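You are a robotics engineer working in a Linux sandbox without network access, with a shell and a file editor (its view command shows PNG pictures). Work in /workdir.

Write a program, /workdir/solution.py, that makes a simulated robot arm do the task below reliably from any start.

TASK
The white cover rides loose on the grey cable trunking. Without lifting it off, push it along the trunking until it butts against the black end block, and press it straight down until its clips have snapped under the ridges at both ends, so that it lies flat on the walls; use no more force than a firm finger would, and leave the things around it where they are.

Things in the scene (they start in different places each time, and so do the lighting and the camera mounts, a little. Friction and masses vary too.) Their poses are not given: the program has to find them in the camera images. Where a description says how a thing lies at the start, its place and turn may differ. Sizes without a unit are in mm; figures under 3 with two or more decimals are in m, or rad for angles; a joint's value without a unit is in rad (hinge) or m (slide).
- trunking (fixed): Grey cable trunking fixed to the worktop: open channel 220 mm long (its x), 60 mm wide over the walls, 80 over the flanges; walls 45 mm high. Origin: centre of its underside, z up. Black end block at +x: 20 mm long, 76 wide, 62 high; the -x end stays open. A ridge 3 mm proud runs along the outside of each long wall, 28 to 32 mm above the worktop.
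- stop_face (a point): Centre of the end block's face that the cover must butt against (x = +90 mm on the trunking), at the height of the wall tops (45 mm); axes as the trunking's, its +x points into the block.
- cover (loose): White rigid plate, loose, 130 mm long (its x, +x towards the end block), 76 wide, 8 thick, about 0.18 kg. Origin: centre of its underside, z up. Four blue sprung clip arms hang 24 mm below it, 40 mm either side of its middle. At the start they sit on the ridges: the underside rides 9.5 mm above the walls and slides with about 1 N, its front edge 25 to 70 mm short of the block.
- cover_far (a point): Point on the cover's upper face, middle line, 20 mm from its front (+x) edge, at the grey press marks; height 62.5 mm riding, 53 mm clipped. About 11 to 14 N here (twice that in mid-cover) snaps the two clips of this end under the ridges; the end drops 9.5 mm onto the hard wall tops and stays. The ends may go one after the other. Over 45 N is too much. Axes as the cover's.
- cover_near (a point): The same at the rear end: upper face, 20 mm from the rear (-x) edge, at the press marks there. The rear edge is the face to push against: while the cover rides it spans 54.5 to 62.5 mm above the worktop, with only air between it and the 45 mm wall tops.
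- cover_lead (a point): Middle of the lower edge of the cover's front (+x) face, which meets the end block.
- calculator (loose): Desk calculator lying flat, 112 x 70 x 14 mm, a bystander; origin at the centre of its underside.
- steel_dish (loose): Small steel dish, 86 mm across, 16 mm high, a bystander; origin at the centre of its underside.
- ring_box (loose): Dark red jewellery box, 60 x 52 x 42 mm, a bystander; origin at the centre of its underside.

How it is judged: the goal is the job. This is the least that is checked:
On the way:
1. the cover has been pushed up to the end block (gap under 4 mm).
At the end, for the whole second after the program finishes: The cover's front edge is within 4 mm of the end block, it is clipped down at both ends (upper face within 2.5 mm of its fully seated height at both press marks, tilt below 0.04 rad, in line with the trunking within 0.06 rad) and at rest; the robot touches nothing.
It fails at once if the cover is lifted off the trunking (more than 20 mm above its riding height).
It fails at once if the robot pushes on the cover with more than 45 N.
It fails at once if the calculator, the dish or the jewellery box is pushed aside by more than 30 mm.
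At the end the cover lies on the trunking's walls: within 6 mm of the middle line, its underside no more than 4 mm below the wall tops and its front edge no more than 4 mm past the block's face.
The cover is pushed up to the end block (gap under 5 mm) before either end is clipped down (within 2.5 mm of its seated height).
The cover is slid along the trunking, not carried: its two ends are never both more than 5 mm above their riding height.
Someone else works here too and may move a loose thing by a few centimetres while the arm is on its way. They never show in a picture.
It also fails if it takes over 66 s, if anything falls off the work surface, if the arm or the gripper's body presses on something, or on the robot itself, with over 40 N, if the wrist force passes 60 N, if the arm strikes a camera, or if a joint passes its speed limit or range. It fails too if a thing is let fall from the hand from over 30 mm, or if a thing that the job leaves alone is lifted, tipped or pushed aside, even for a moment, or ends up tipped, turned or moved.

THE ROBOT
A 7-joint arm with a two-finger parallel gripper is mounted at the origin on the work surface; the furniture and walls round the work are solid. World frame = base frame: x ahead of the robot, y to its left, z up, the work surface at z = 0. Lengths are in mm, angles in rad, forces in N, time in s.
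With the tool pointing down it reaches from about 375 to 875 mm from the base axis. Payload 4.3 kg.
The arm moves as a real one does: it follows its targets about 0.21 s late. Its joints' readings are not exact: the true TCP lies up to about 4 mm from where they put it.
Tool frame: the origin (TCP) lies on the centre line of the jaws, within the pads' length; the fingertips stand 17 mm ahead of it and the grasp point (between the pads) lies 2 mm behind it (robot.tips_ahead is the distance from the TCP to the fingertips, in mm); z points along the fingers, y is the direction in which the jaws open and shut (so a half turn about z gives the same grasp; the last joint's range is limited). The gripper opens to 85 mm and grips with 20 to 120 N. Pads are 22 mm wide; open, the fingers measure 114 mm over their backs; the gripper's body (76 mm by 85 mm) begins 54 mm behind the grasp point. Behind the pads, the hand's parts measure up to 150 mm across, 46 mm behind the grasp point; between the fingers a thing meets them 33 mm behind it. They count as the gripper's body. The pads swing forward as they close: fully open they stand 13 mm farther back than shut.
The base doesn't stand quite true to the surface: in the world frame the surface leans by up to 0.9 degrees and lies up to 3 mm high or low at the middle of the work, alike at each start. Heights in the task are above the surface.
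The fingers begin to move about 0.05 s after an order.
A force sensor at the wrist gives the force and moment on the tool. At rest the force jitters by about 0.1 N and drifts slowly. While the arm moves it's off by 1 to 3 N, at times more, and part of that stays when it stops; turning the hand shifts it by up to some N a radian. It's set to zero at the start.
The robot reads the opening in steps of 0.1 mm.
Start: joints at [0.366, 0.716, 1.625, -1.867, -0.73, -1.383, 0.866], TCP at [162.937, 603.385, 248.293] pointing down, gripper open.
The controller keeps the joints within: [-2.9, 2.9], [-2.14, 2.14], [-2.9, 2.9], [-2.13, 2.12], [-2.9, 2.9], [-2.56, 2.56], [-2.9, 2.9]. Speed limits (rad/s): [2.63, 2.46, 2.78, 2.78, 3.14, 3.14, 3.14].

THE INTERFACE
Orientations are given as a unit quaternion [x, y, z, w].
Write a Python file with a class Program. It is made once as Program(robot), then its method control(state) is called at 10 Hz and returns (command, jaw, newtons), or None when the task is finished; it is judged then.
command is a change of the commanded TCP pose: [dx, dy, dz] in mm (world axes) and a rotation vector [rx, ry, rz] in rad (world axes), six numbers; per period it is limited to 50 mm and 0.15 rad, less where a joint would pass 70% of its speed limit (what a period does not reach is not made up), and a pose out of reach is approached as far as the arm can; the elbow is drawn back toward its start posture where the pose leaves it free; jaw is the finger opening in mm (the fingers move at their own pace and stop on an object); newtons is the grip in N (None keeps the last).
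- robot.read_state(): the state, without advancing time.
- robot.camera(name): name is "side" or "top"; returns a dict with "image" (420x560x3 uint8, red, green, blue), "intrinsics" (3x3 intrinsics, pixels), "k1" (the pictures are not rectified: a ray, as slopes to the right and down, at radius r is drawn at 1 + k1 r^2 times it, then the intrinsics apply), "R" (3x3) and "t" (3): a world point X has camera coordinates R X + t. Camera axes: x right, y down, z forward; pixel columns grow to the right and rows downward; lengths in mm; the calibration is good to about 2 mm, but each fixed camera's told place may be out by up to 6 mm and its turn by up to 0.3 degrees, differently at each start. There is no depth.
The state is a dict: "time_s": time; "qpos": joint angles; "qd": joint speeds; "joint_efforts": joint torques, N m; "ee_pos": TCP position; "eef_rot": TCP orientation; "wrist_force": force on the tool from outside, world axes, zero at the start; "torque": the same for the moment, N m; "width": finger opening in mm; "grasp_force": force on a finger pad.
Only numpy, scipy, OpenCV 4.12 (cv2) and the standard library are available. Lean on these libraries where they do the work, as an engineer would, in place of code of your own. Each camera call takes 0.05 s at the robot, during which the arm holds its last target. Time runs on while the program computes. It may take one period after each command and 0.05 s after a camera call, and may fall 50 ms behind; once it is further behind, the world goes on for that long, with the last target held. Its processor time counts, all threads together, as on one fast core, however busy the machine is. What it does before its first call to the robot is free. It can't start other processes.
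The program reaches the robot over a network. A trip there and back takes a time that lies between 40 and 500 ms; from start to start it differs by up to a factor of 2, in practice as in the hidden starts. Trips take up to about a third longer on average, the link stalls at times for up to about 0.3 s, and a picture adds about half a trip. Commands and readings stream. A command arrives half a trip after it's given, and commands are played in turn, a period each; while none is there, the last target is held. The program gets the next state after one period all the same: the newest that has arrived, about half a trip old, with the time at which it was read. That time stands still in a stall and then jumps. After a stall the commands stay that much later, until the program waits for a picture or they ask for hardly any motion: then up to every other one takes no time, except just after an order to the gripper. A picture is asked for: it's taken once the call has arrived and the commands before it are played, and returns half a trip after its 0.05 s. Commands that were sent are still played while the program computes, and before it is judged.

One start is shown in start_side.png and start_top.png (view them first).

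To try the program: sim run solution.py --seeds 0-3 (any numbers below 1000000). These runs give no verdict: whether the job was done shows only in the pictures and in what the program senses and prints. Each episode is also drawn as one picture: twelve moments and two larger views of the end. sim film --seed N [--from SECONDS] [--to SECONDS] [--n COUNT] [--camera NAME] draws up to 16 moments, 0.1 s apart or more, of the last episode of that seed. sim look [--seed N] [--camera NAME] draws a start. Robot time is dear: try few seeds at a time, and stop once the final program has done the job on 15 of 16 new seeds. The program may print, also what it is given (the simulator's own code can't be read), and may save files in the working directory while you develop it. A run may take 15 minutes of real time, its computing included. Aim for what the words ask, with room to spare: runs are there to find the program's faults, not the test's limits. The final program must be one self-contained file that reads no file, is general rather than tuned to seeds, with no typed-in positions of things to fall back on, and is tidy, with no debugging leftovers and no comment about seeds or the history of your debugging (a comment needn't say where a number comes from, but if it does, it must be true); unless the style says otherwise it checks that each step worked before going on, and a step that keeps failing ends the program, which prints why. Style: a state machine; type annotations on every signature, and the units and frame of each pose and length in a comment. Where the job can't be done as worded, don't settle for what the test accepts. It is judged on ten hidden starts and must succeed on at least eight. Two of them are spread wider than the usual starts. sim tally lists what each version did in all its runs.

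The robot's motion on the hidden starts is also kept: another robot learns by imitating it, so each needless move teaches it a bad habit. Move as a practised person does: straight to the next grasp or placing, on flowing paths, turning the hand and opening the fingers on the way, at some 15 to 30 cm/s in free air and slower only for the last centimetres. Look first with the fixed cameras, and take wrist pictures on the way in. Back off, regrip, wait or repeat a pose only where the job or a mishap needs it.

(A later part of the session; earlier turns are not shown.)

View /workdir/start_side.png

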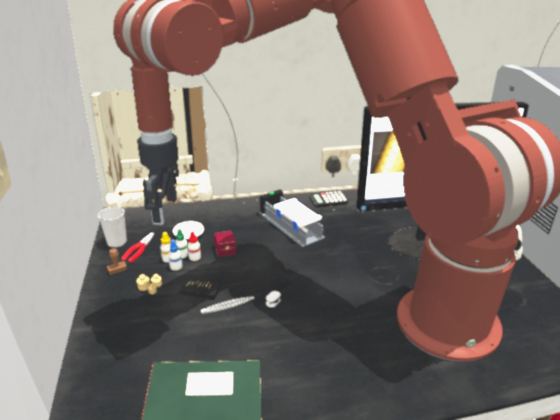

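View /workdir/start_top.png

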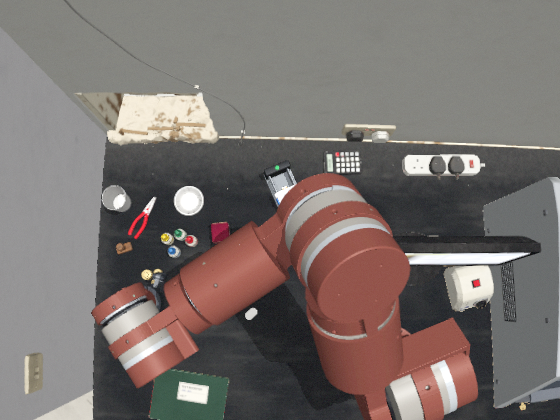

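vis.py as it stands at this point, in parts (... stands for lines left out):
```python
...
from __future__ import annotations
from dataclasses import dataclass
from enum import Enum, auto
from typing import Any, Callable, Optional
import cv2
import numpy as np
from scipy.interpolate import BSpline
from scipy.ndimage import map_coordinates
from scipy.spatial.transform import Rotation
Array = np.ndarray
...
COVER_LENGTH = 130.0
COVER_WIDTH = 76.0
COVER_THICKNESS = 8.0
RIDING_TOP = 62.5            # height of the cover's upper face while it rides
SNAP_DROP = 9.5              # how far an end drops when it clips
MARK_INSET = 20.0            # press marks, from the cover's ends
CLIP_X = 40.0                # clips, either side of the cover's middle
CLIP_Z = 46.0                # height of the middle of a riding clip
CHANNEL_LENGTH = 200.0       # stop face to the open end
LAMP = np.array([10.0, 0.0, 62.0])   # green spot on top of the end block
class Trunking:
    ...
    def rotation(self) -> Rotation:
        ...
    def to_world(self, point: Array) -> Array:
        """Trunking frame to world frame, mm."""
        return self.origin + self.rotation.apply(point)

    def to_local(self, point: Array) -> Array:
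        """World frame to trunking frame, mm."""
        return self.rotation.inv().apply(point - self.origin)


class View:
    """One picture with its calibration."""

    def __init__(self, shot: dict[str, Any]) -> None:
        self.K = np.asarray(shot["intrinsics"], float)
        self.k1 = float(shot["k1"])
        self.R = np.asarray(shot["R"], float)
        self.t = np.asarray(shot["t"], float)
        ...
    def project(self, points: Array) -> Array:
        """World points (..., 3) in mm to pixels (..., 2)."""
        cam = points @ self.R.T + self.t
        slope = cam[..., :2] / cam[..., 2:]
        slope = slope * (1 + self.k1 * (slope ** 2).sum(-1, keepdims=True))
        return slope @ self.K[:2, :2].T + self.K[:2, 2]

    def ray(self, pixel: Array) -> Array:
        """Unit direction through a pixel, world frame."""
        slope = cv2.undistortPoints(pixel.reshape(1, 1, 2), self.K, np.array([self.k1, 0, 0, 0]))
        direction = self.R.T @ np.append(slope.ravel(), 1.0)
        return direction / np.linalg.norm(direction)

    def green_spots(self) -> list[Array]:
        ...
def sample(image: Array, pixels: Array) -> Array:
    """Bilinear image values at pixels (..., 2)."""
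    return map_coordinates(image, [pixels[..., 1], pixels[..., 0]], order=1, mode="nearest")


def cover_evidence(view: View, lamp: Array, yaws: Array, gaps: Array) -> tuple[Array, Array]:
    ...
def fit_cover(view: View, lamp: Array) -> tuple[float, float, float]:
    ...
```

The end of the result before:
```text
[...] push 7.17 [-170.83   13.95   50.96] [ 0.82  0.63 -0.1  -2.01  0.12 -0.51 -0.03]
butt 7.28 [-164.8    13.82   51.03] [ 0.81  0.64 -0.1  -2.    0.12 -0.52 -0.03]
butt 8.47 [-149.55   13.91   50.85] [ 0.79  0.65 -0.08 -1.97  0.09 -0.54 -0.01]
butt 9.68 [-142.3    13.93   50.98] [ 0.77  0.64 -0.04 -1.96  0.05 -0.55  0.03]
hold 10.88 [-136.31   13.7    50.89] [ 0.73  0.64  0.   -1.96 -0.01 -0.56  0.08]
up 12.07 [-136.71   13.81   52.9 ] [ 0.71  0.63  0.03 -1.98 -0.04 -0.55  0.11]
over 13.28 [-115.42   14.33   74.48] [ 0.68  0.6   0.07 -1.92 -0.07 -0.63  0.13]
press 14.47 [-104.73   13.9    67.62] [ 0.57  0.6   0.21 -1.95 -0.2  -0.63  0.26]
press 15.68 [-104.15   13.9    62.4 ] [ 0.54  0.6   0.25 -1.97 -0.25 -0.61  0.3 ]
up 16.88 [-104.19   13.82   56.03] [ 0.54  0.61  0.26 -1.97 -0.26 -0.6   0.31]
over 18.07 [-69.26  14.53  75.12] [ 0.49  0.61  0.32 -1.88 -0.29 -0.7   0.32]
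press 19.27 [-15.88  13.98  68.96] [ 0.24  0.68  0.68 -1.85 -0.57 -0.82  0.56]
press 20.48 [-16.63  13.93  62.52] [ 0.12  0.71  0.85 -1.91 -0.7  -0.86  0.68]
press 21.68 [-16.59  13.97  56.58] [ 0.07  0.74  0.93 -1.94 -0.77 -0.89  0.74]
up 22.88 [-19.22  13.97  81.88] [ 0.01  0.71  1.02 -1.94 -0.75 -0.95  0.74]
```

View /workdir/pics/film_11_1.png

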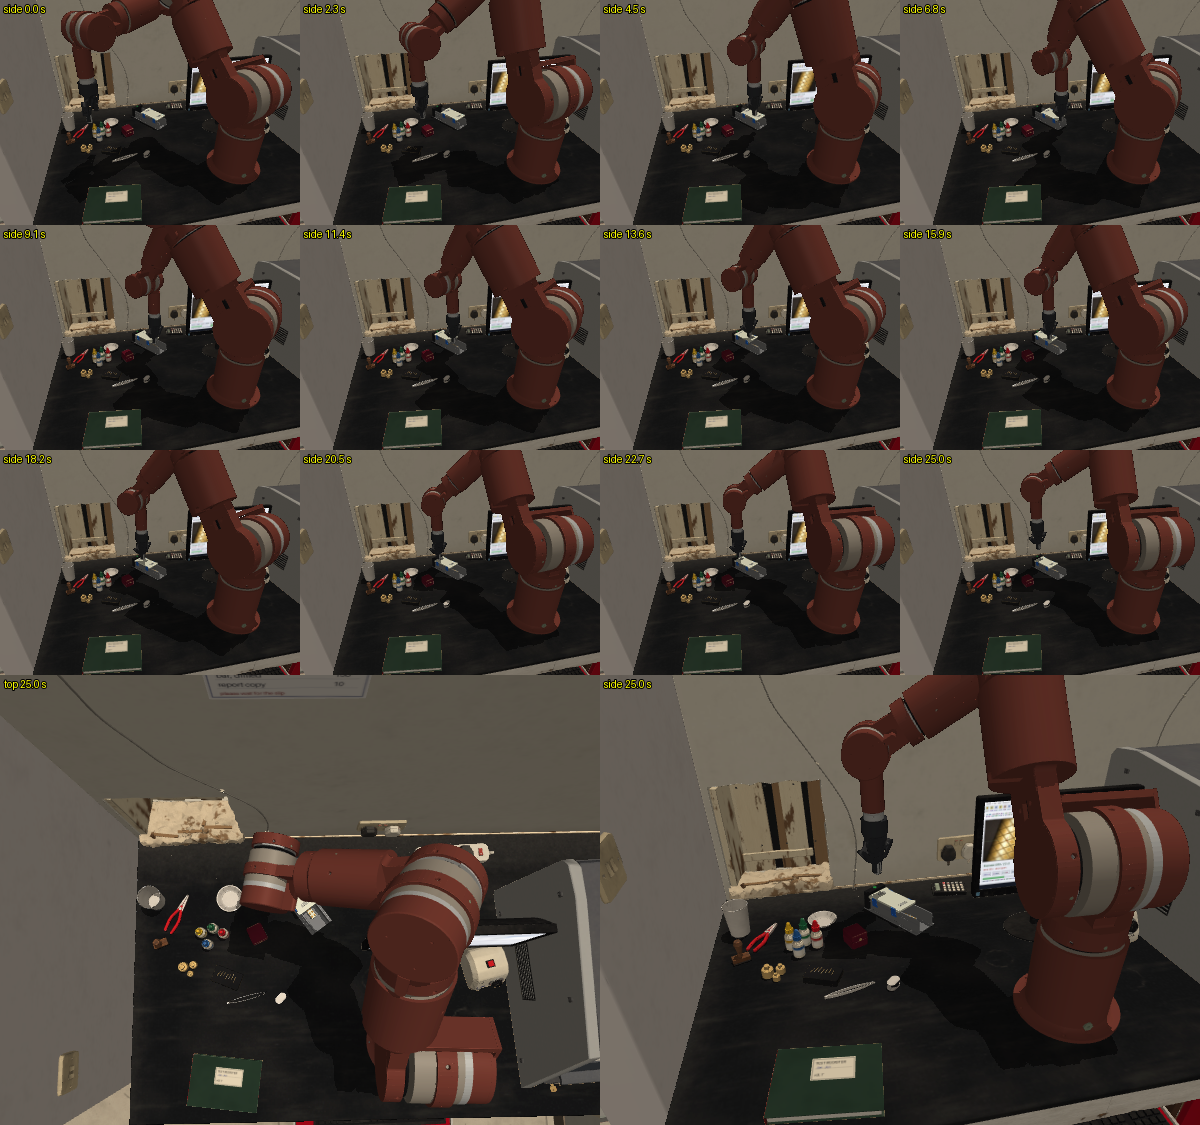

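```bash
cd /workdir; cat > solution.py <<'E'
"""Slide the trunking's cover up to the end block and clip it down at both ends.

The shut fingers are used as one finger: it comes down behind the cover, pushes it until
the block is felt, and presses each end until the wall tops are felt. The arm is stiff and
answers about 0.4 s late, so each hard contact is met at a creep and left at once.

Units: mm, rad, N, s. Frames:
  world     the robot's base frame, z up.
  trunking  origin on the worktop under the middle of the end block's stop face,
            x along the channel into the block, z up.
"""
from __future__ import annotations

from collections import deque
from enum import Enum, auto
from typing import Any, Optional, Sequence

import cv2
import numpy as np
from scipy.interpolate import BSpline
from scipy.ndimage import map_coordinates
from scipy.spatial.transform import Rotation, Slerp

Array = np.ndarray
X, Z = 0, 2

# The parts: mm, trunking frame.
COVER_LENGTH = 130.0
COVER_WIDTH = 76.0
COVER_THICKNESS = 8.0
RIDING_TOP = 62.5                     # height of the cover's upper face while it rides
SEATED_TOP = 53.0                     # and when it is clipped down
MARK_INSET = 20.0                     # press marks, from the cover's ends
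CLIP_X = 40.0                         # clips, either side of the cover's middle
CLIP_BELOW_TOP = 16.5                 # a point on a clip, below the upper face
SPOT = np.array([10.0, 0.0, 62.0])    # green spot on top of the end block

# Seeing.
MIN_CONTRAST = 30.0                   # grey levels across the cover's outline
RAY_SIGMA = 4.5                       # mm, error of a camera ray where it meets the work
HEIGHT_SIGMA = 2.5                    # mm, error of the worktop's height, world z
SPOT_MATCH = 45.0                     # mm, most the two cameras may disagree on the spot
DOUBT_TWO_VIEWS = 10.0                # mm, allowance along the trunking's x
DOUBT_ONE_VIEW = 22.0                 # mm, the same from the side camera alone
HOME_TOLERANCE = 8.0                  # mm, gap that the side camera cannot tell from none

# The hand and its paths: mm; heights are the fingertips', trunking frame.
PERIOD = 0.1                          # s
GRIP = 40.0                           # N
PAD_HALF = 11.0                       # half a pad's width, tool x
UPRIGHT_REACH = 410.0                 # nearer the base axis than this, the hand leans outwards
HAND_LENGTH = 400.0                   # fingertips to wrist, roughly
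HOVER_Z = 85.0
PUSH_Z = 51.0
HOP_Z = 78.0
FEEL_Z = 71.0                         # the first feel for the cover's top starts here
LEAVE_Z = 115.0
ENTRY_CLEARANCE = 7.0                 # behind the cover's rear edge, on top of the allowance
UNLOAD_STEP = 2.5                     # first step away from a hard contact

# Speeds: mm/s.
TRAVEL_SPEED = 200.0
SLIDE_SPEED = 70.0
BUTT_SPEED = 4.5
PRESS_SPEED = 7.0
SEAT_SPEED = 1.8
ACCELERATION = 350.0                  # mm/s^2
BRAKING = 2.2                         # mm/s of speed per mm left before the creep to the block

# Forces: N.
BUTT_FORCE = 3.0
TOUCH_FORCE = 2.5
SEAT_FORCE = 6.0
BUMP_FORCE = 8.0                      # where nothing but the sliding cover should be met
FIRM_FORCE = 24.0                     # a press is given up at this
CLIP_STIFFNESS = 4.0                  # N/mm, of a riding end

# Depths below the riding height, mm: (near end, far end). The near end goes first, so it
# meets the walls with the cover still tilted.
CREEP_DEPTH = (6.0, 7.3)
CLIPPED_DEPTH = (5.8, 6.8)
MAX_DEPTH = 15.0
MAX_TRIES = 3


class Trunking:
    """The trunking frame: origin in mm, world frame; yaw in rad about world z."""

    def __init__(self, spot: Array, yaw: float) -> None:
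        self.rotation = Rotation.from_euler("z", yaw)
        self.origin = spot - self.rotation.apply(SPOT)

    def to_world(self, point: Array) -> Array:
        """Trunking frame to world frame, mm."""
        return self.origin + self.rotation.apply(point)

    def to_local(self, point: Array) -> Array:
        """World frame to trunking frame, mm."""
        return self.rotation.inv().apply(point - self.origin)


class View:
    """One picture with its calibration."""

    def __init__(self, shot: dict[str, Any]) -> None:
        self.K = np.asarray(shot["intrinsics"], float)
        self.k1 = float(shot["k1"])
        self.R = np.asarray(shot["R"], float)
        self.t = np.asarray(shot["t"], float)
        self.centre = -self.R.T @ self.t   # mm, world frame
        red, green, blue = cv2.split(np.asarray(shot["image"], np.float32))
        self.white = np.minimum(np.minimum(red, green), blue)
        self.green = cv2.GaussianBlur(green - np.maximum(red, blue), (0, 0), 0.8)
        self.blue = cv2.dilate(blue - (red + green) / 2, np.ones((3, 3), np.uint8))

    def project(self, points: Array) -> Array:
        """World points (..., 3) in mm to pixels (..., 2)."""
        cam = points @ self.R.T + self.t
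        slope = cam[..., :2] / cam[..., 2:]
        slope = slope * (1 + self.k1 * (slope ** 2).sum(-1, keepdims=True))
        return slope @ self.K[:2, :2].T + self.K[:2, 2]

    def ray(self, pixel: Array) -> Array:
        """Unit direction through a pixel, world frame."""
        slope = cv2.undistortPoints(pixel.reshape(1, 1, 2), self.K, np.array([self.k1, 0, 0, 0]))
        direction = self.R.T @ np.append(slope.ravel(), 1.0)
        return direction / np.linalg.norm(direction)

    def green_spots(self) -> list[Array]:
        """The greenest small spots, as world points (mm) at the height of the block's top."""
        peak = cv2.morphologyEx(self.green, cv2.MORPH_TOPHAT, np.ones((9, 9), np.uint8))
        found = (peak == cv2.dilate(peak, np.ones((7, 7), np.uint8))) & (peak > 12) & (self.green > 6)
        pixels = np.argwhere(found[3:-3, 3:-3]) + 3
        spots = []
        for row, col in pixels[np.argsort(-self.green[tuple(pixels.T)])[:5]]:
            patch = peak[row - 3:row + 4, col - 3:col + 4] - 0.3 * peak[row, col]
            m = cv2.moments(np.clip(patch, 0, None))
            ray = self.ray(np.array([col - 3 + m["m10"] / m["m00"], row - 3 + m["m01"] / m["m00"]]))
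            if ray[Z] < -0.1:
                spots.append(self.centre + ray * (SPOT[Z] - self.centre[Z]) / ray[Z])
        return spots


def sample(image: Array, pixels: Array) -> Array:
    """Bilinear image values at pixels (..., 2)."""
    return map_coordinates(image, [pixels[..., 1], pixels[..., 0]], order=1, mode="nearest")


def cover_contrast(view: View, spot: Array, yaws: Array, gaps: Array, top: float) -> Array:
    """Outline contrast (grey levels) of guesses at the cover, marked down if no clips show.

    spot: mm, world frame; yaws: rad about world z; gaps: mm from the cover's front edge
    to the block; top: height of the cover's upper face, mm.
    """
    along = np.stack([np.cos(yaws), np.sin(yaws), np.zeros_like(yaws)], -1)
    across = np.cross([0.0, 0.0, 1.0], along)
    middle = spot - along * (SPOT[X] + gaps + COVER_LENGTH / 2)[:, None]
    contrast = []
    for outward, extent, tangent, length in ((along, COVER_LENGTH, across, COVER_WIDTH),
                                             (across, COVER_WIDTH, -along, COVER_LENGTH),
                                             (-along, COVER_LENGTH, -across, COVER_WIDTH),
                                             (-across, COVER_WIDTH, along, COVER_LENGTH)):
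        edge = middle + outward * extent / 2
        # A face turned to the camera puts its lower edge on the outline.
        facing = (outward * (view.centre - edge)).sum(-1) > 0
        edge[:, Z] = top - COVER_THICKNESS * facing
        steps = length * np.linspace(-0.42, 0.42, 10)
        pixels = view.project(edge[:, None] + tangent[:, None] * steps[:, None])
        run = pixels[:, -1:] - pixels[:, :1]
        normal = 1.6 * run[..., ::-1] * [-1, 1] / np.linalg.norm(run, axis=-1, keepdims=True)
        step = sample(view.white, pixels - normal) - sample(view.white, pixels + normal)
        contrast.append(np.clip(step.mean(-1), 0, None))
    seen_side = np.sign((across * (view.centre - middle)).sum(-1))[:, None] * across * COVER_WIDTH / 2
    clips = np.stack([middle + seen_side + x * along for x in (-CLIP_X, CLIP_X)], 1)
    clips[..., Z] = top - CLIP_BELOW_TOP
    blue = sample(view.blue, view.project(clips)).min(-1)
    return np.sqrt(contrast).mean(0) ** 2 * np.interp(blue, [14, 22], [0.25, 1.0])


def best_guess(view: View, spot: Array, yaws: Array, gaps: Array, top: float) -> tuple[float, float, float]:
    """The best (contrast, yaw, gap) on a grid; units and frames as in cover_contrast."""
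    yaws, gaps = (grid.ravel() for grid in np.meshgrid(yaws, gaps))
    contrast = cover_contrast(view, spot, yaws, gaps, top)
    best = contrast.argmax()
    return float(contrast[best]), float(yaws[best]), float(gaps[best])


def fit_cover(view: View, spot: Array) -> tuple[float, float, float]:
    """(Contrast, world yaw in rad, gap in mm) of the riding cover by a spot (mm, world frame)."""
    fit = best_guess(view, spot, np.arange(-np.pi, np.pi, 0.05), np.arange(0.0, 111.0, 5.0), RIDING_TOP)
    for scale in (1.0, 0.2):
        steps = scale * np.linspace(-1, 1, 13)
        fit = best_guess(view, spot, fit[1] + 0.06 * steps, fit[2] + 6.0 * steps, RIDING_TOP)
    return fit


def triangulate(sightings: Sequence[tuple[View, Array]]) -> Array:
    """Least-squares place of the spot from each view's own estimate; mm, world frame."""
    weight = np.diag([0.0, 0.0, HEIGHT_SIGMA ** -2])
    total = weight @ SPOT
    for view, spot in sightings:
        ray = (spot - view.centre) / np.linalg.norm(spot - view.centre)
        off_ray = (np.eye(3) - np.outer(ray, ray)) / RAY_SIGMA ** 2
        weight, total = weight + off_ray, total + off_ray @ spot
    return np.append(np.linalg.solve(weight, total)[:2], SPOT[Z])


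def timed_curve(corners: Array, speed: float, end_speed: float, braking: Optional[float]) -> Array:
    """One point per period on a curve that rounds the corners (mm, any one frame).

    Speeds are in mm/s; braking (1/s) makes the speed fall in step with the way left.
    """
    knots = np.r_[0, 0, np.linspace(0, 1, len(corners) - 1), 1, 1]
    curve = BSpline(knots, corners, 2)
    u = np.linspace(0, 1, 240)
    points, first, second = curve(u), curve(u, 1), curve(u, 2)
    way = np.r_[0, np.linalg.norm(np.diff(points, axis=0), axis=1).cumsum()]
    radius = np.linalg.norm(first, axis=1) ** 3 / (np.linalg.norm(np.cross(first, second), axis=1) + 1e-9)
    limit = np.minimum(speed, np.sqrt(ACCELERATION * radius))
    if braking is not None:
        limit = np.minimum(limit, end_speed + braking * (way[-1] - way))
    limit[0], limit[-1] = 0.0, end_speed
    pace = np.sqrt((limit ** 2 + 2 * ACCELERATION * np.abs(way[:, None] - way)).min(1))
    time = np.r_[0, (2 * np.diff(way) / (pace[1:] + pace[:-1] + 1e-9)).cumsum()]
    ticks = np.linspace(0, time[-1], int(time[-1] / PERIOD) + 2)[1:]
    return curve(np.interp(ticks, time, u))


class Step(Enum):
    """The machine's states; each is handled by the Program method of the same name."""
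    LOCATE = auto()
    GLANCE = auto()
    APPROACH = auto()
    AIM = auto()
    SLIDE = auto()
    BUTT = auto()
    HOP = auto()
    PRESS = auto()
    INSPECT = auto()
    QUIT = auto()
    DONE = auto()


class Program:
    """State machine; every handler moves the fingertips' target and returns the next step."""

    def __init__(self, robot: Any) -> None:
        self.robot = robot
        self.tip_offset = np.array([0.0, 0.0, robot.tips_ahead])   # mm, tool frame
        self.step = Step.LOCATE
        self.failures = {step: 0 for step in Step}
        self.state: dict[str, Any] = {}
        self.fresh = True                      # False while the link stalls
        self.forces: deque[Array] = deque(maxlen=9)   # N, world frame, latest readings
        self.free_force = np.zeros(3)          # N, world frame, the reading before a contact
        self.target = np.zeros(3)              # mm, world frame, fingertips
        self.attitude = Rotation.identity()    # tool to world, target
        self.path: deque[tuple[Array, Rotation]] = deque()   # coming targets and attitudes
        self.trunking = Trunking(SPOT, 0.0)    # replaced by locate() before any motion
        self.sightings: list[tuple[View, Array]] = []   # the spot (mm, world frame), side first
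        self.yaw = 0.0                         # rad, the trunking's, about world z
        self.gap = 0.0                         # mm, cover's front edge to the block
        self.doubt = DOUBT_ONE_VIEW            # mm, trunking x
        self.lean = 0.0                        # rad, of the hand, about trunking y
        self.sag: list[float] = []             # mm, world z, fingertips less their target
        self.rear_x = -COVER_LENGTH            # mm, trunking x, rear edge of the butted cover
        self.felt_top: Optional[float] = None  # mm, trunking z, riding height as felt
        self.end = 0                           # end being pressed: 0 near, 1 far
        self.aim_deadline = 0.0                # s

    def control(self, state: dict[str, Any]) -> Optional[tuple[Array, float, float]]:
        """One period: the change of TCP pose (mm, rad, world axes), jaw (mm) and grip (N)."""
        self.fresh = not self.state or state["time_s"] > self.state["time_s"] + PERIOD / 4
        self.state = state
        if self.fresh:
            self.forces.append(np.asarray(state["wrist_force"], float))
        if self.step in (Step.LOCATE, Step.AIM):
            # The controller drops motion that it cannot make, so the target is read back at rest.
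            self.target, self.attitude = self.measured_pose()
        tcp, attitude = self.target - self.attitude.apply(self.tip_offset), self.attitude
        self.step = getattr(self, self.step.name.lower())()
        if self.step is Step.DONE:
            return None
        shift = self.target - self.attitude.apply(self.tip_offset) - tcp
        return np.r_[shift, (self.attitude * attitude.inv()).as_rotvec()], 0.0, GRIP

    # Sensing

    def measured_pose(self) -> tuple[Array, Rotation]:
        """The fingertips' place (mm) and the tool's attitude as read, world frame."""
        attitude = Rotation.from_quat(self.state["eef_rot"])
        return self.state["ee_pos"] + attitude.apply(self.tip_offset), attitude

    def tips(self) -> Array:
        """The fingertips as read: mm, trunking frame."""
        return self.trunking.to_local(self.measured_pose()[0])

    def tare(self) -> None:
        """Follow the force sensor's offset; the median passes over a contact's first readings."""
        self.free_force = np.median(self.forces, axis=0)

    def load(self) -> Array:
        """Contact force on the fingertips: N, trunking frame."""
        return self.trunking.rotation.inv().apply(self.forces[-1] - self.free_force)

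    def look_from_top(self) -> bool:
        """Refine the trunking's place with the top camera; False if it cannot see the spot."""
        view = View(self.robot.camera("top"))
        for spot in view.green_spots():
            if np.linalg.norm(spot - self.sightings[0][1]) < SPOT_MATCH:
                self.sightings.append((view, spot))
                self.trunking = Trunking(triangulate(self.sightings), self.yaw)
                self.doubt = DOUBT_TWO_VIEWS
                return True
        return False

    def look_at_gap(self, top: float) -> Optional[float]:
        """Gap (mm) of a cover whose upper face is at height top (mm); None if it is not seen."""
        contrast, _, gap = best_guess(View(self.robot.camera("side")), self.sightings[0][1],
                                      self.yaw + np.linspace(-0.04, 0.04, 5), np.arange(-25.0, 120.0), top)
        return gap if contrast > MIN_CONTRAST / 2 else None

    # Moving

    def plan(self, corners: Sequence[Sequence[float]], speed: float, end_speed: float = 0.0,
             braking: Optional[float] = None) -> None:
        """Lay a curve from the target past corners (mm, trunking frame), turning on the way."""
        points = timed_curve(np.vstack([self.target, self.trunking.to_world(np.array(corners))]),
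                             speed, end_speed, braking)
        goal = self.trunking.rotation * Rotation.from_euler("xy", [np.pi, self.lean])
        share = (1 - np.cos(np.linspace(0, np.pi, len(points) + 1)[1:])) / 2
        turn = Slerp([0, 1], Rotation.concatenate([self.attitude, goal]))
        self.path = deque(zip(points, turn(share)))

    def follow(self) -> bool:
        """Take the next point of the curve; False if none is left."""
        if not self.path:
            return False
        self.target, self.attitude = self.path.popleft()
        return True

    def nudge(self, axis: int, distance: float) -> None:
        """Move the target by a distance (mm) along an axis of the trunking frame."""
        self.target = self.target + self.trunking.rotation.apply(np.eye(3)[axis] * distance)

    def choose_entry(self) -> Array:
        """The point above the way in (mm, trunking frame); sets the lean needed to reach it."""
        x = -(self.gap + COVER_LENGTH + PAD_HALF + self.doubt + ENTRY_CLEARANCE)
        entry = np.array([x, 0.0, HOVER_Z])
        shortfall = UPRIGHT_REACH - np.linalg.norm(self.trunking.to_world(entry)[:2])
        self.lean = float(np.clip(shortfall / HAND_LENGTH, 0.0, 0.3))
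        return entry - [self.pad_lead() - PAD_HALF, 0.0, 0.0]

    def pad_lead(self) -> float:
        """How far ahead of the fingertips' centre the pads meet the cover: mm, trunking x."""
        return float(PAD_HALF / np.cos(self.lean) + (RIDING_TOP - PUSH_Z) * np.tan(self.lean))

    def go_to_entry(self) -> Step:
        """Head for the point above the channel behind the cover, in a shallow arch."""
        here, entry = self.trunking.to_local(self.target), self.choose_entry()
        rise = [[here[X], here[1], HOVER_Z]] if here[Z] < HOP_Z else []
        arch = 0.25 * here + 0.75 * entry
        arch[Z] = max(arch[Z], HOVER_Z) + 0.06 * np.linalg.norm(entry - here)
        self.plan(rise + [arch, entry], TRAVEL_SPEED)
        return Step.APPROACH

    def go_to_mark(self) -> Step:
        """Hop to just above the press mark of the end in hand."""
        here = self.trunking.to_local(self.target)
        x = self.rear_x + (MARK_INSET, COVER_LENGTH - MARK_INSET)[self.end]
        z = FEEL_Z if self.felt_top is None else self.felt_top + 6.0
        crest = max(HOP_Z, z + 7.0)
        self.lean = 0.0
        self.plan([[here[X], 0.0, crest - 12.0], [here[X], 0.0, crest], [x, 0.0, crest], [x, 0.0, z]],
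                  TRAVEL_SPEED, PRESS_SPEED)
        return Step.HOP

    def go_clear(self) -> None:
        """Rise straight off the work."""
        here = self.trunking.to_local(self.target)
        above = np.array([here[X], here[1], max(LEAVE_Z, here[Z] + 1.0)])
        self.plan([(here + above) / 2, above], TRAVEL_SPEED)

    def may_retry(self, why: str) -> bool:
        """Count a failure of the present step and say whether it gets another try."""
        self.failures[self.step] += 1
        again = self.failures[self.step] < MAX_TRIES
        print(f"{'Trying again' if again else 'Giving up'}: {why}.")
        return again

    def push_again(self, why: str) -> Step:
        """Unload the fingers and start the push afresh, or give up."""
        self.target = self.measured_pose()[0]
        self.nudge(X, -UNLOAD_STEP)
        self.nudge(Z, UNLOAD_STEP)
        if self.may_retry(why):
            return self.go_to_entry()
        self.go_clear()
        return Step.QUIT

    # States

    def locate(self) -> Step:
        """Find the block's green spot and the cover that lies in line with it."""
        view = View(self.robot.camera("side"))
        spots = view.green_spots()
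        fits = [fit_cover(view, spot) for spot in spots]
        if not fits or max(fits)[0] < MIN_CONTRAST:
            return Step.LOCATE if self.may_retry("the cover and end block were not seen") else Step.DONE
        _, self.yaw, self.gap = max(fits)
        spot = spots[fits.index(max(fits))]
        self.sightings = [(view, spot)]
        self.trunking = Trunking(spot, self.yaw)
        seen_twice = self.look_from_top()
        self.go_to_entry()
        self.follow()
        return Step.APPROACH if seen_twice else Step.GLANCE

    def glance(self) -> Step:
        """The elbow hid the block from the top camera: look again once it has swung away."""
        if np.linalg.norm(self.path[-1][0] - self.target) > 130.0:   # mm
            self.follow()
            return Step.GLANCE
        self.look_from_top()
        self.go_to_entry()
        return self.approach()

    def approach(self) -> Step:
        """Travel to the entry, then see whether the cover has been moved meanwhile."""
        if self.follow():
            return Step.APPROACH
        gap = self.look_at_gap(RIDING_TOP)
        if gap is not None:
            self.gap = gap
        self.aim_deadline = self.state["time_s"] + 1.5
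        return Step.AIM

    def aim(self) -> Step:
        """As soon as the arm is still, curve down behind the cover and on towards the block."""
        if np.abs(self.state["qd"]).max() > 0.06 and self.state["time_s"] < self.aim_deadline:   # rad/s
            return Step.AIM
        x = self.choose_entry()[X]
        creep_x = max(-COVER_LENGTH - self.pad_lead() - self.doubt, x + 6.0)
        self.plan([[x, 0.0, HOP_Z], [x, 0.0, PUSH_Z + 12.0], [x, 0.0, PUSH_Z],
                   [min(x + 16.0, creep_x - 1.0), 0.0, PUSH_Z], [creep_x, 0.0, PUSH_Z]],
                  SLIDE_SPEED, BUTT_SPEED, BRAKING)
        self.sag = []
        self.follow()
        return Step.SLIDE

    def slide(self) -> Step:
        """Push the cover most of the way."""
        self.tare()
        near_block = len(self.path) < 8
        if not self.path or (near_block and -self.load()[X] > BUTT_FORCE):
            return self.butt()
        if np.linalg.norm(self.load()) > BUMP_FORCE:
            return self.push_again("the fingers met something short of the end block")
        if self.fresh or not near_block:
            self.follow()
        return Step.SLIDE

    def butt(self) -> Step:
        """Creep on until the block is felt through the cover."""
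        self.tare()
        self.sag.append(self.measured_pose()[0][Z] - self.target[Z])
        self.rear_x = self.tips()[X] + self.pad_lead()
        if -self.load()[X] > BUTT_FORCE:
            self.nudge(X, -2 * UNLOAD_STEP)
            return self.go_to_mark()
        if self.trunking.to_local(self.target)[X] + self.pad_lead() > -COVER_LENGTH + self.doubt + 15.0:
            return self.push_again("the end block was not felt")
        if self.fresh:
            self.nudge(X, BUTT_SPEED * PERIOD)
        return Step.BUTT

    def hop(self) -> Step:
        """Move over to a press mark."""
        self.tare()
        return Step.HOP if self.follow() else self.press()

    def press(self) -> Step:
        """Press one end down through the snap until the wall tops are felt."""
        force, height = self.load()[Z], self.tips()[Z]
        if self.felt_top is None:
            if force > TOUCH_FORCE:
                self.felt_top = height + min(force / CLIP_STIFFNESS, 1.5)
            else:
                self.tare()
        top = RIDING_TOP if self.felt_top is None else self.felt_top
        ordered_depth = top - (self.trunking.to_local(self.target)[Z] + np.median(self.sag))
        if force > SEAT_FORCE and top - height > CLIPPED_DEPTH[self.end]:
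            self.nudge(Z, UNLOAD_STEP)
            if self.end == 0:
                self.end = 1
                return self.go_to_mark()
            self.go_clear()
            return Step.INSPECT
        if force > FIRM_FORCE or ordered_depth > MAX_DEPTH:
            self.nudge(Z, 2 * UNLOAD_STEP)
            if self.may_retry(f"the {('near', 'far')[self.end]} end did not seat "
                              f"({force:.0f} N at {top - height:.1f} mm down)"):
                return self.go_to_mark()
            self.go_clear()
            return Step.QUIT
        if self.fresh:
            left = CREEP_DEPTH[self.end] - ordered_depth
            self.nudge(Z, -np.clip(left, SEAT_SPEED * PERIOD, PRESS_SPEED * PERIOD))
        return Step.PRESS

    def inspect(self) -> Step:
        """Rise clear and check in the side picture that the cover lies flat at the block."""
        if self.follow():
            return Step.INSPECT
        gap = self.look_at_gap(SEATED_TOP)
        if gap is None:
            print("The cover felt butted and clipped, but the camera could not confirm it.")
        elif gap > HOME_TOLERANCE:
            print(f"Giving up: the cover is clipped down about {gap:.0f} mm short of the block.")
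        elif gap >= -HOME_TOLERANCE:
            print("The cover is against the block and clipped down at both ends.")
        # From this camera a cover that stands too high seems to lie beyond the stop face.
        elif self.may_retry("the cover still stands too high"):
            self.end = 0
            return self.go_to_mark()
        return Step.DONE

    def quit(self) -> Step:
        """Finish rising clear after a failure."""
        return Step.QUIT if self.follow() else Step.DONE
E
cat > devtail.py <<'E'

import pickle as _p
_Base=Program
class _R:
    def __init__(s,r): s.r=r; s.tips_ahead=r.tips_ahead; s.pics=[]
    def camera(s,n):
        c=s.r.camera(n); s.pics.append((n,c)); return c
class Program(_Base):
    def __init__(s,r): super().__init__(_R(r)); s.log=[]; s.gaps=[]
    def look_at_gap(s,top):
        g=super().look_at_gap(top); s.gaps.append((round(s.gap,1),g)); return g
    def control(s,st):
        o=super().control(st)
        s.log.append((s.step.name,st['time_s'],s.trunking.to_local(s.target),s.tips(),s.load(),st['qpos'],np.abs(st['qd']).max()))
        if o is None:
            n='data/r_%d_%d.pkl'%tuple(s.trunking.origin[:2])
            print(n,'yaw %.1f'%np.degrees(s.yaw),'gaps',s.gaps,'stop err %.1f top %.1f sag %.1f'%(s.rear_x+130,s.felt_top or 0,np.median(s.sag)),'top-side',np.round(s.sightings[-1][1]-s.sightings[0][1],1)[:2],'minq4 %.3f'%min(l[5][3] for l in s.log))
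            _p.dump((s.log,s.robot.pics),open(n,'wb'))
        return o
E
cat > show.py <<'E'
import pickle,sys,numpy as np
np.set_printoptions(precision=1,suppress=True,linewidth=200,floatmode='fixed')
L,P=pickle.load(open(sys.argv[1],'rb'))
for l in L:
    if len(sys.argv)<3 or l[0] in sys.argv[2:]: print(l[0][:4],'%.2f'%l[1],*l[2:5],'%.2f %.2f'%(l[5][2],l[6]))
E
cat solution.py devtail.py > dev.py; sim run dev.py --seeds 0-1; python3 show.py $(ls -t data/r_*|head -1)
```

```text
seed 0: ran (17.68 s, 0.07 s of it while the program computed)
  peaks (forces smoothed over 0.04 s; joint_speed as a share of its limit): {'wrist_N': 19.9, 'joint_speed': 0.61}
  printed:
    The cover is against the block and clipped down at both ends.
    data/r_509_393.pkl yaw 9.4 gaps [(29.8, 30.0), (30.0, -2.0)] stop err -1.3 top 65.1 sag -1.5 top-side [18.3 -4.3] minq4 -2.124
seed 1: ran (20.37 s, 0.06 s of it while the program computed)
  peaks (forces smoothed over 0.04 s; joint_speed as a share of its limit): {'wrist_N': 23.81, 'joint_speed': 0.66}
  printed:
    The cover is against the block and clipped down at both ends.
    data/r_513_362.pkl yaw 36.3 gaps [(53.8, 54.0), (54.0, -2.0)] stop err 4.9 top 64.4 sag -0.5 top-side [-3.9 13.1] minq4 -2.125
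seed 0 drawn, picture: /workdir/pics/film_13_0.png
seed 1 drawn, picture: /workdir/pics/film_13_1.png
2 run
APPR 0.00 [-140.5  399.4  230.3] [-140.2  401.4  230.9] [0.0 0.0 0.0] 1.62 0.00
APPR 0.55 [-141.3  394.9  229.1] [-140.2  401.4  230.9] [-0.0  0.0  0.4] 1.62 0.00
APPR 0.65 [-142.7  387.0  226.9] [-140.2  401.4  230.9] [ 0.1  0.1 -0.1] 1.62 0.00
APPR 0.75 [-144.7  375.9  223.8] [-140.2  401.4  230.9] [ 0.1  0.5 -0.3] 1.62 0.01
APPR 0.85 [-147.3  361.6  219.7] [-139.4  400.3  230.9] [0.1 0.4 0.3] 1.63 0.07
APPR 0.95 [-150.4  344.1  214.7] [-140.2  396.6  229.7] [0.3 0.6 0.1] 1.63 0.19
APPR 1.05 [-153.7  325.6  209.3] [-142.8  388.0  227.1] [-0.4  0.5  0.5] 1.64 0.27
APPR 1.16 [-157.0  307.1  203.8] [-144.9  375.0  223.7] [-0.8  0.5 -0.6] 1.64 0.33
APPR 1.25 [-160.3  288.6  198.2] [-146.8  361.9  220.4] [0.2 0.3 0.3] 1.65 0.38
APPR 1.35 [-163.6  270.1  192.6] [-149.3  345.5  215.9] [-0.0  0.2  0.3] 1.67 0.41
APPR 1.45 [-166.9  251.7  186.8] [-152.4  328.2  210.8] [ 1.2 -0.1 -0.2] 1.68 0.40
APPR 1.55 [-170.2  233.3  181.0] [-157.2  313.3  205.0] [0.5 0.2 0.5] 1.67 0.69
APPR 1.65 [-173.4  215.0  175.0] [-163.5  297.8  196.8] [-0.1  1.8 -0.3] 1.59 1.19
APPR 1.75 [-176.7  196.7  168.9] [-166.0  275.7  189.1] [-0.1  0.6 -0.8] 1.44 1.77
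APPR 1.85 [-180.0  178.4  162.6] [-166.4  254.1  185.3] [ 0.8 -0.1  1.6] 1.26 1.81
APPR 1.95 [-183.2  160.2  156.2] [-168.5  236.7  182.2] [ 1.0 -0.0 -0.2] 1.09 1.62
APPR 2.05 [-186.5  142.0  149.6] [-172.0  221.0  177.0] [0.1 0.6 0.5] 0.93 1.45
APPR 2.15 [-189.7  123.9  142.8] [-175.8  204.3  170.5] [ 0.6  1.0 -0.2] 0.80 1.32
APPR 2.25 [-192.9  105.9  135.8] [-179.3  186.4  164.2] [ 0.8 -0.2 -0.6] 0.67 1.21
APPR 2.35 [-196.1   88.0  128.5] [-182.2  168.2  159.0] [0.2 0.3 0.5] 0.55 1.10
APPR 2.45 [-199.3   70.3  120.9] [-185.3  150.4  153.1] [-0.5 -0.3  0.4] 0.45 1.00
APPR 2.55 [-202.4   52.6  112.9] [-188.7  132.6  146.2] [ 0.0  0.4 -0.4] 0.36 0.91
APPR 2.65 [-205.3   36.3  105.0] [-192.1  114.7  139.0] [0.3 0.3 0.7] 0.27 0.82
APPR 2.75 [-207.7   23.0   98.2] [-195.5   97.0  131.6] [-0.2 -0.1  1.0] 0.19 0.74
APPR 2.85 [-209.5   12.8   92.6] [-198.8   79.4  124.0] [ 0.2 -0.2  0.3] 0.12 0.65
APPR 2.95 [-210.8    5.7   88.5] [-202.0   62.1  116.2] [-0.9  0.3  0.2] 0.06 0.55
APPR 3.05 [-211.5    1.4   85.9] [-205.1   45.8  108.4] [-0.7 -0.6 -0.5] 0.01 0.44
APPR 3.15 [-211.8   -0.0   85.0] [-207.9   32.6  101.4] [ 0.1 -0.3  0.4] -0.03 0.36
AIM 3.25 [-211.8   -0.0   85.0] [-210.0   23.2   95.5] [ 0.5  0.2 -0.6] -0.05 0.29
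SLID 3.58 [-213.9    5.8   84.0] [-214.3    6.9   85.2] [-0.0 -0.2 -0.1] -0.09 0.05
SLID 3.67 [-212.9    2.9   80.1] [-214.3    6.3   84.8] [-0.1  0.2 -0.1] -0.09 0.02
SLID 3.77 [-212.1    0.4   73.9] [-214.2    6.0   84.8] [0.2 0.3 0.0] -0.09 0.01
SLID 3.88 [-212.0   -0.0   67.1] [-213.9    5.6   84.5] [ 0.1  0.6 -0.1] -0.09 0.03
SLID 3.98 [-212.0   -0.0   60.3] [-212.3    4.2   83.2] [-0.2  0.6  0.0] -0.09 0.07
SLID 4.08 [-211.7    0.0   54.8] [-210.7    1.7   79.7] [0.0 0.0 0.1] -0.09 0.12
SLID 4.17 [-209.0   -0.0   51.9] [-210.2   -0.1   73.7] [-0.1 -0.3  0.3] -0.09 0.16
SLID 4.28 [-203.0   -0.0   51.0] [-210.5   -1.2   66.7] [ 0.2 -0.1  0.0] -0.09 0.17
SLID 4.38 [-196.2    0.0   51.0] [-210.9   -2.9   60.1] [ 0.1 -0.3  0.5] -0.10 0.15
SLID 4.47 [-189.3    0.0   51.0] [-210.5   -3.7   55.0] [-0.4 -0.3  0.0] -0.10 0.11
SLID 4.58 [-182.5   -0.0   51.0] [-207.7   -3.5   52.3] [-0.3 -0.5  0.2] -0.10 0.10
SLID 4.67 [-176.1   -0.0   51.0] [-200.4   -3.0   51.7] [-0.6 -0.6 -0.5] -0.10 0.15
SLID 4.78 [-170.9    0.0   51.0] [-192.0   -2.0   51.8] [ 0.0 -0.2  0.3] -0.10 0.17
SLID 4.88 [-166.7    0.0   51.0] [-186.6   -0.3   51.5] [-0.7 -0.2  0.3] -0.10 0.16
SLID 4.97 [-163.3    0.0   51.0] [-180.4   -0.2   51.0] [-1.1 -0.1  0.7] -0.10 0.15
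SLID 5.08 [-160.5    0.0   51.0] [-174.7   -0.8   50.7] [-0.6  0.5  0.2] -0.09 0.14
SLID 5.17 [-158.3   -0.0   51.0] [-169.7   -1.4   50.5] [-0.6  0.2  0.2] -0.09 0.12
SLID 5.28 [-156.5   -0.0   51.0] [-165.5   -1.7   50.6] [0.0 0.0 0.1] -0.09 0.09
SLID 5.38 [-155.1    0.0   51.0] [-162.2   -1.6   50.6] [-0.4  0.2 -0.5] -0.09 0.07
SLID 5.47 [-153.9    0.0   51.0] [-159.5   -1.6   50.6] [-0.0  0.1 -0.2] -0.09 0.06
SLID 5.58 [-153.0   -0.0   51.0] [-157.1   -1.6   50.6] [ 0.2 -0.2 -0.2] -0.09 0.05
SLID 5.67 [-152.2   -0.0   51.0] [-155.2   -1.6   50.6] [ 0.3  0.1 -0.1] -0.09 0.04
SLID 5.78 [-151.6    0.0   51.0] [-153.7   -1.5   50.6] [0.0 0.4 0.0] -0.09 0.03
SLID 5.88 [-151.0    0.0   51.0] [-152.5   -1.6   50.6] [-0.2 -0.1  0.0] -0.09 0.03
BUTT 5.97 [-150.5    0.0   51.0] [-151.4   -1.6   50.6] [-0.2  0.3  0.0] -0.09 0.02
BUTT 6.08 [-150.1    0.0   51.0] [-150.6   -1.6   50.6] [-0.0 -0.1  0.3] -0.09 0.02
BUTT 6.17 [-149.6    0.0   51.0] [-149.9   -1.6   50.6] [-0.1  0.1  0.0] -0.09 0.02
BUTT 6.28 [-149.2    0.0   51.0] [-149.3   -1.6   50.6] [0.0 0.0 0.3] -0.09 0.01
BUTT 6.38 [-148.7    0.0   51.0] [-148.8   -1.6   50.6] [-0.0  0.3  0.1] -0.09 0.01
BUTT 6.47 [-148.3    0.0   51.0] [-148.3   -1.6   50.6] [ 0.3 -0.2  0.1] -0.09 0.01
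BUTT 6.58 [-147.8    0.0   51.0] [-147.9   -1.5   50.6] [-0.0  0.2  0.2] -0.09 0.01
BUTT 6.67 [-147.4    0.0   51.0] [-147.4   -1.6   50.6] [ 0.1 -0.2 -0.2] -0.08 0.01
BUTT 6.78 [-146.9    0.0   51.0] [-146.9   -1.6   50.6] [ 0.1 -0.1 -0.0] -0.08 0.02
BUTT 6.88 [-146.5    0.0   51.0] [-146.5   -1.5   50.6] [ 0.2  0.1 -0.0] -0.08 0.02
BUTT 6.97 [-146.0    0.0   51.0] [-146.1   -1.6   50.6] [-0.1  0.1  0.0] -0.08 0.02
BUTT 7.08 [-145.6    0.0   51.0] [-145.6   -1.6   50.6] [ 0.0 -0.0  0.2] -0.08 0.02
BUTT 7.17 [-145.2    0.0   51.0] [-145.2   -1.6   50.5] [ 0.0 -0.0  0.0] -0.08 0.02
BUTT 7.28 [-144.7    0.0   51.0] [-144.8   -1.6   50.5] [-0.2 -0.3 -0.0] -0.08 0.02
BUTT 7.38 [-144.2    0.0   51.0] [-144.3   -1.6   50.5] [-0.2  0.1  0.2] -0.07 0.02
BUTT 7.47 [-143.8    0.0   51.0] [-143.9   -1.6   50.4] [-0.1  0.0  0.3] -0.07 0.03
BUTT 7.58 [-143.4    0.0   51.0] [-143.5   -1.6   50.3] [-0.2 -0.1  0.1] -0.07 0.03
BUTT 7.67 [-142.9    0.0   51.0] [-143.1   -1.6   50.2] [-0.1 -0.1  0.1] -0.07 0.03
BUTT 7.78 [-142.5    0.0   51.0] [-142.8   -1.6   50.1] [ 0.1 -0.1  0.1] -0.06 0.03
BUTT 7.88 [-142.0    0.0   51.0] [-142.4   -1.6   50.0] [ 0.1 -0.1 -0.1] -0.06 0.03
BUTT 7.97 [-141.6    0.0   51.0] [-142.0   -1.6   49.9] [ 0.1 -0.2  0.0] -0.06 0.03
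BUTT 8.07 [-141.1    0.0   51.0] [-141.6   -1.6   49.8] [-0.0  0.0  0.1] -0.06 0.03
BUTT 8.18 [-140.7    0.0   51.0] [-141.2   -1.7   49.7] [ 0.3 -0.2 -0.1] -0.06 0.03
BUTT 8.28 [-140.2    0.0   51.0] [-140.7   -1.7   49.7] [-0.2  0.1 -0.4] -0.05 0.03
BUTT 8.38 [-139.8    0.0   51.0] [-140.0   -1.6   50.1] [ 0.0  0.1 -0.3] -0.05 0.03
BUTT 8.47 [-139.3    0.0   51.0] [-139.4   -1.6   50.4] [ 0.2 -0.2 -1.1] -0.05 0.03
BUTT 8.57 [-138.9    0.0   51.0] [-138.8   -1.6   50.6] [-0.1 -0.2 -1.1] -0.05 0.03
BUTT 8.68 [-138.4    0.0   51.0] [-138.4   -1.6   50.6] [-0.0 -0.0 -0.7] -0.04 0.03
BUTT 8.78 [-138.0    0.0   51.0] [-138.0   -1.6   50.5] [-0.1  0.0 -0.7] -0.04 0.03
BUTT 8.88 [-137.5    0.0   51.0] [-137.5   -1.6   50.5] [-0.0 -0.0  0.0] -0.04 0.03
BUTT 8.97 [-137.1    0.0   51.0] [-137.1   -1.6   50.5] [-0.1  0.2 -0.0] -0.03 0.03
BUTT 9.07 [-136.6    0.0   51.0] [-136.6   -1.6   50.6] [-0.1 -0.1  0.0] -0.03 0.03
BUTT 9.18 [-136.2    0.0   51.0] [-136.2   -1.6   50.6] [ 0.2 -0.3  0.2] -0.03 0.03
HOP 9.28 [-141.2    0.0   51.0] [-136.1   -1.7   50.5] [-3.7 -0.1  0.4] -0.03 0.03
HOP 9.38 [-141.2    0.0   52.6] [-136.1   -1.7   50.5] [-8.2 -0.2  0.7] -0.02 0.03
HOP 9.47 [-141.2    0.0   57.4] [-136.0   -1.6   50.4] [-12.1   0.2   0.8] -0.02 0.03
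HOP 9.58 [-141.2    0.0   65.1] [-135.8   -1.6   50.8] [-25.2  -1.1  -0.7] -0.02 0.02
HOP 9.68 [-141.2    0.0   71.1] [-136.1   -1.6   51.7] [-0.1 -0.2 -1.1] -0.02 0.04
HOP 9.78 [-140.2    0.0   74.4] [-135.9   -1.5   53.8] [-13.5  -1.0  -0.7] -0.02 0.06
HOP 9.88 [-135.7    0.0   76.8] [-136.1   -1.5   58.1] [ 1.1 -0.7 -1.0] -0.02 0.10
HOP 9.97 [-127.3    0.0   77.9] [-136.5   -1.6   63.4] [4.3 0.6 0.0] -0.02 0.13
HOP 10.08 [-116.8    0.0   77.7] [-137.7   -1.7   69.6] [ 5.0 -0.1  0.9] -0.02 0.12
HOP 10.18 [-109.2   -0.0   76.1] [-138.5   -1.7   73.1] [3.8 0.9 0.9] -0.02 0.12
HOP 10.28 [-105.6    0.0   73.2] [-134.9   -1.5   75.6] [2.6 0.5 0.5] -0.01 0.16
HOP 10.38 [-105.1    0.0   71.0] [-124.4   -1.3   78.6] [0.8 0.2 0.9] -0.00 0.23
PRES 10.47 [-105.1    0.0   70.3] [-114.7   -1.2   78.7] [ 0.8 -0.3  0.2] 0.01 0.19
PRES 10.57 [-105.1    0.0   69.6] [-107.7   -1.2   76.1] [ 0.5 -0.0 -0.1] 0.03 0.19
PRES 10.68 [-105.1    0.0   68.9] [-105.1   -1.3   72.5] [-0.1 -0.1 -0.1] 0.05 0.19
PRES 10.78 [-105.1    0.0   68.2] [-102.4   -1.5   71.2] [0.2 0.3 0.0] 0.07 0.17
PRES 10.88 [-105.1    0.0   67.5] [-102.6   -1.8   69.7] [0.1 0.2 0.0] 0.08 0.16
PRES 10.97 [-105.1    0.0   66.8] [-103.9   -1.9   68.1] [ 0.1 -0.1  0.2] 0.10 0.14
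PRES 11.07 [-105.1    0.0   66.1] [-104.5   -1.7   67.7] [-0.0 -0.0 -0.1] 0.11 0.13
PRES 11.18 [-105.1    0.0   65.4] [-103.8   -1.7   67.8] [-0.0 -0.0  0.1] 0.12 0.12
PRES 11.28 [-105.1    0.0   64.7] [-103.0   -1.6   67.6] [ 0.1  0.2 -0.1] 0.13 0.10
PRES 11.38 [-105.1    0.0   64.0] [-102.9   -1.6   66.7] [ 0.4 -0.3  0.1] 0.14 0.10
PRES 11.47 [-105.1    0.0   63.3] [-103.3   -1.6   65.8] [-0.1 -0.2 -0.1] 0.15 0.08
PRES 11.57 [-105.1    0.0   62.6] [-103.3   -1.6   65.0] [ 0.0 -0.1 -0.1] 0.16 0.08
PRES 11.68 [-105.1    0.0   61.9] [-103.3   -1.6   64.3] [-0.0 -0.3  0.0] 0.17 0.07
PRES 11.78 [-105.1    0.0   61.2] [-103.2   -1.6   63.7] [-0.3  0.2  2.5] 0.17 0.06
PRES 11.88 [-105.1    0.0   60.5] [-103.1   -1.7   63.1] [-0.7  0.1  4.5] 0.18 0.05
PRES 11.97 [-105.1    0.0   59.8] [-103.0   -1.7   62.6] [-1.0 -0.0  6.7] 0.18 0.05
PRES 12.07 [-105.1    0.0   59.1] [-103.0   -1.7   62.1] [-1.9  0.2  9.0] 0.19 0.05
PRES 12.18 [-105.1    0.0   58.8] [-102.9   -1.6   61.6] [-2.5  1.2  4.3] 0.19 0.04
PRES 12.28 [-105.1    0.0   58.6] [-102.8   -1.5   61.1] [-0.0 -0.1 -0.2] 0.19 0.04
PRES 12.38 [-105.1    0.0   58.5] [-102.3   -1.6   60.8] [-0.1 -0.1 -0.1] 0.20 0.04
PRES 12.47 [-105.1    0.0   58.3] [-102.2   -1.7   60.5] [-0.1  0.1  0.3] 0.20 0.03
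PRES 12.57 [-105.1    0.0   58.1] [-102.5   -1.7   59.7] [0.1 0.1 0.4] 0.20 0.03
PRES 12.68 [-105.1    0.0   57.9] [-102.9   -1.6   58.8] [0.3 0.1 0.4] 0.20 0.02
PRES 12.78 [-105.1    0.0   57.7] [-103.1   -1.6   58.2] [0.0 0.2 0.0] 0.21 0.02
PRES 12.88 [-105.1    0.0   57.6] [-103.2   -1.5   57.9] [ 0.2  0.2 -0.0] 0.21 0.02
PRES 12.98 [-105.1    0.0   57.4] [-103.1   -1.6   57.7] [ 0.1 -0.0 -0.0] 0.21 0.02
PRES 13.07 [-105.1    0.0   57.2] [-103.1   -1.6   57.6] [0.1 0.4 0.2] 0.21 0.02
PRES 13.18 [-105.1    0.0   57.0] [-103.1   -1.6   57.4] [0.0 0.1 0.1] 0.21 0.01
PRES 13.28 [-105.1    0.0   56.8] [-103.1   -1.6   57.3] [-0.5  0.3  1.7] 0.21 0.01
PRES 13.38 [-105.1    0.0   56.7] [-103.1   -1.6   57.2] [-0.6  0.6  3.9] 0.21 0.01
HOP 13.47 [-105.1    0.0   59.2] [-103.0   -1.6   57.0] [-1.0  0.6  7.2] 0.22 0.01
HOP 13.57 [-105.1    0.0   60.7] [-103.0   -1.6   56.8] [-1.3  0.8 10.9] 0.22 0.01
HOP 13.68 [-105.1    0.0   65.3] [-103.0   -1.6   56.7] [-1.4  0.7 11.8] 0.22 0.01
HOP 13.78 [-105.1   -0.0   70.5] [-102.9   -1.6   56.6] [-2.0 -1.1 10.8] 0.22 0.01
HOP 13.88 [-104.6    0.0   73.1] [-102.8   -1.4   56.6] [-2.8 -2.7  6.2] 0.22 0.02
HOP 13.97 [-100.9    0.0   75.1] [-102.4   -1.2   57.6] [ 1.4 -0.9 -7.5] 0.22 0.06
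HOP 14.07 [-93.7   0.0  76.5] [-103.9   -1.6   61.2] [ 1.2 -0.5 -7.5] 0.23 0.14
HOP 14.18 [-83.4  -0.0  77.4] [-104.3   -2.0   66.7] [ 1.4 -0.8 -6.7] 0.23 0.11
HOP 14.28 [-70.0  -0.0  77.9] [-104.6   -2.0   70.9] [ 0.6 -0.5 -7.2] 0.23 0.10
HOP 14.38 [-53.9  -0.0  78.0] [-101.9   -2.0   73.6] [-0.2 -0.3 -0.7] 0.24 0.15
HOP 14.47 [-39.6   0.0  77.5] [-93.2  -1.0  76.9] [ 0.4  0.6 -0.3] 0.25 0.24
HOP 14.57 [-28.4   0.0  76.4] [-81.3  -0.9  78.7] [0.3 0.4 0.0] 0.26 0.29
HOP 14.68 [-20.4   0.0  74.7] [-68.5  -1.2  78.3] [ 0.5 -0.6 -0.1] 0.28 0.32
HOP 14.78 [-15.9  -0.0  72.3] [-54.7  -0.8  77.2] [ 0.3 -0.3 -0.3] 0.31 0.32
HOP 14.88 [-15.1   0.0  70.4] [-40.8  -0.6  76.3] [ 0.1 -0.3  0.5] 0.35 0.37
PRES 14.97 [-15.1   0.0  69.7] [-29.0  -0.4  75.3] [-0.0 -0.0  0.2] 0.39 0.37
PRES 15.07 [-15.1   0.0  69.0] [-20.4  -0.4  73.8] [0.3 0.1 0.1] 0.42 0.35
PRES 15.18 [-15.1   0.0  68.3] [-15.0  -0.6  71.8] [-0.5  0.2 -0.6] 0.46 0.32
PRES 15.28 [-15.1   0.0  67.6] [-9.7 -0.9 71.4] [-0.1  0.8 -0.4] 0.49 0.31
PRES 15.38 [-15.1   0.0  66.9] [-6.4 -1.2 71.5] [-0.0 -0.2 -0.1] 0.52 0.30
PRES 15.47 [-15.1   0.0  66.2] [-7.1 -1.3 70.6] [-0.2 -0.0  0.1] 0.55 0.29
PRES 15.57 [-15.1   0.0  65.5] [-10.3  -1.5  68.9] [-0.4  0.4 -0.3] 0.57 0.28
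PRES 15.68 [-15.1   0.0  64.8] [-12.5  -1.6  67.6] [-0.4  0.4 -0.2] 0.60 0.26
PRES 15.78 [-15.1   0.0  64.1] [-12.7  -1.6  66.8] [ 0.0  0.3 -0.5] 0.63 0.24
PRES 15.88 [-15.1   0.0  63.4] [-12.5  -1.6  66.1] [-0.2  0.2 -0.2] 0.65 0.22
PRES 15.97 [-15.1   0.0  62.7] [-12.5  -1.6  65.4] [1.2 0.1 3.3] 0.67 0.20
PRES 16.08 [-15.1   0.0  62.0] [-12.7  -1.6  64.6] [ 1.3 -0.1  5.1] 0.69 0.18
PRES 16.18 [-15.1   0.0  61.3] [-13.2  -1.6  63.8] [-0.4  0.3 -0.0] 0.71 0.17
PRES 16.27 [-15.1   0.0  60.6] [-13.5  -1.6  62.9] [-0.1  0.3 -0.0] 0.72 0.16
PRES 16.38 [-15.1   0.0  59.9] [-13.4  -1.6  62.2] [-0.2  0.2  0.4] 0.74 0.14
PRES 16.48 [-15.1   0.0  59.2] [-13.3  -1.7  61.6] [-0.3  0.3 -0.1] 0.75 0.13
PRES 16.57 [-15.1   0.0  58.5] [-13.2  -1.6  60.9] [ 0.0  0.2 -0.2] 0.77 0.12
PRES 16.68 [-15.1   0.0  57.8] [-13.2  -1.6  60.2] [-0.3  0.3 -0.1] 0.78 0.11
PRES 16.78 [-15.1   0.0  57.5] [-13.2  -1.6  59.5] [-0.4  0.4 -0.1] 0.79 0.11
PRES 16.88 [-15.1   0.0  57.3] [-13.2  -1.6  58.8] [-0.3  0.3 -0.1] 0.80 0.10
PRES 16.98 [-15.1   0.0  57.2] [-13.2  -1.6  58.1] [-0.2  0.2 -0.1] 0.81 0.09
PRES 17.07 [-15.1   0.0  57.0] [-13.2  -1.6  57.5] [-0.3  0.0 -0.3] 0.82 0.09
PRES 17.18 [-15.1   0.0  56.8] [-13.2  -1.6  57.1] [-0.1  0.3 -0.2] 0.83 0.09
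PRES 17.27 [-15.1   0.0  56.6] [-13.2  -1.6  56.9] [-0.3  0.5  0.3] 0.83 0.08
PRES 17.38 [-15.1   0.0  56.4] [-13.1  -1.6  56.8] [-0.3  0.3 -0.2] 0.84 0.08
PRES 17.48 [-15.1   0.0  56.3] [-13.1  -1.6  56.7] [-0.1  0.5  0.1] 0.85 0.07
PRES 17.57 [-15.1   0.0  56.1] [-13.2  -1.6  56.4] [-0.3  0.4 -0.1] 0.86 0.07
PRES 17.68 [-15.1   0.0  55.9] [-13.1  -1.6  56.3] [-0.9  0.5  3.5] 0.86 0.07
INSP 17.77 [-15.1   0.0  58.4] [-13.1  -1.6  56.2] [-2.9  0.8 10.5] 0.87 0.07
INSP 17.88 [-15.1   0.0  59.8] [-13.1  -1.6  56.2] [-3.7  0.5 13.2] 0.88 0.06
INSP 17.98 [-15.1   0.0  64.0] [-13.0  -1.7  56.1] [-4.6  0.9 18.4] 0.88 0.06
INSP 18.07 [-15.1  -0.0  71.0] [-13.0  -1.6  56.4] [0.1 0.4 0.2] 0.89 0.07
INSP 18.18 [-15.1   0.0  80.8] [-13.5  -1.5  57.1] [-0.2  0.1 -0.1] 0.90 0.08
INSP 18.27 [-15.1   0.0  92.6] [-14.0  -1.2  58.1] [ 0.0  0.0 -0.4] 0.90 0.09
INSP 18.38 [-15.1   0.0 102.4] [-13.6  -1.7  61.4] [ 0.0 -0.1 -0.3] 0.92 0.12
INSP 18.48 [-15.1   0.0 109.4] [-14.2  -1.7  68.1] [-0.2  0.2 -0.1] 0.93 0.16
INSP 18.57 [-15.1   0.0 113.6] [-15.6  -1.5  77.8] [-0.4  0.5 -0.4] 0.95 0.19
INSP 18.68 [-15.1   0.0 115.0] [-16.4  -1.5  88.8] [-0.6 -0.3 -0.4] 0.97 0.19
DONE 18.77 [-15.1   0.0 115.0] [-14.8  -1.8  99.4] [-0.4  0.8  0.2] 0.98 0.17
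```

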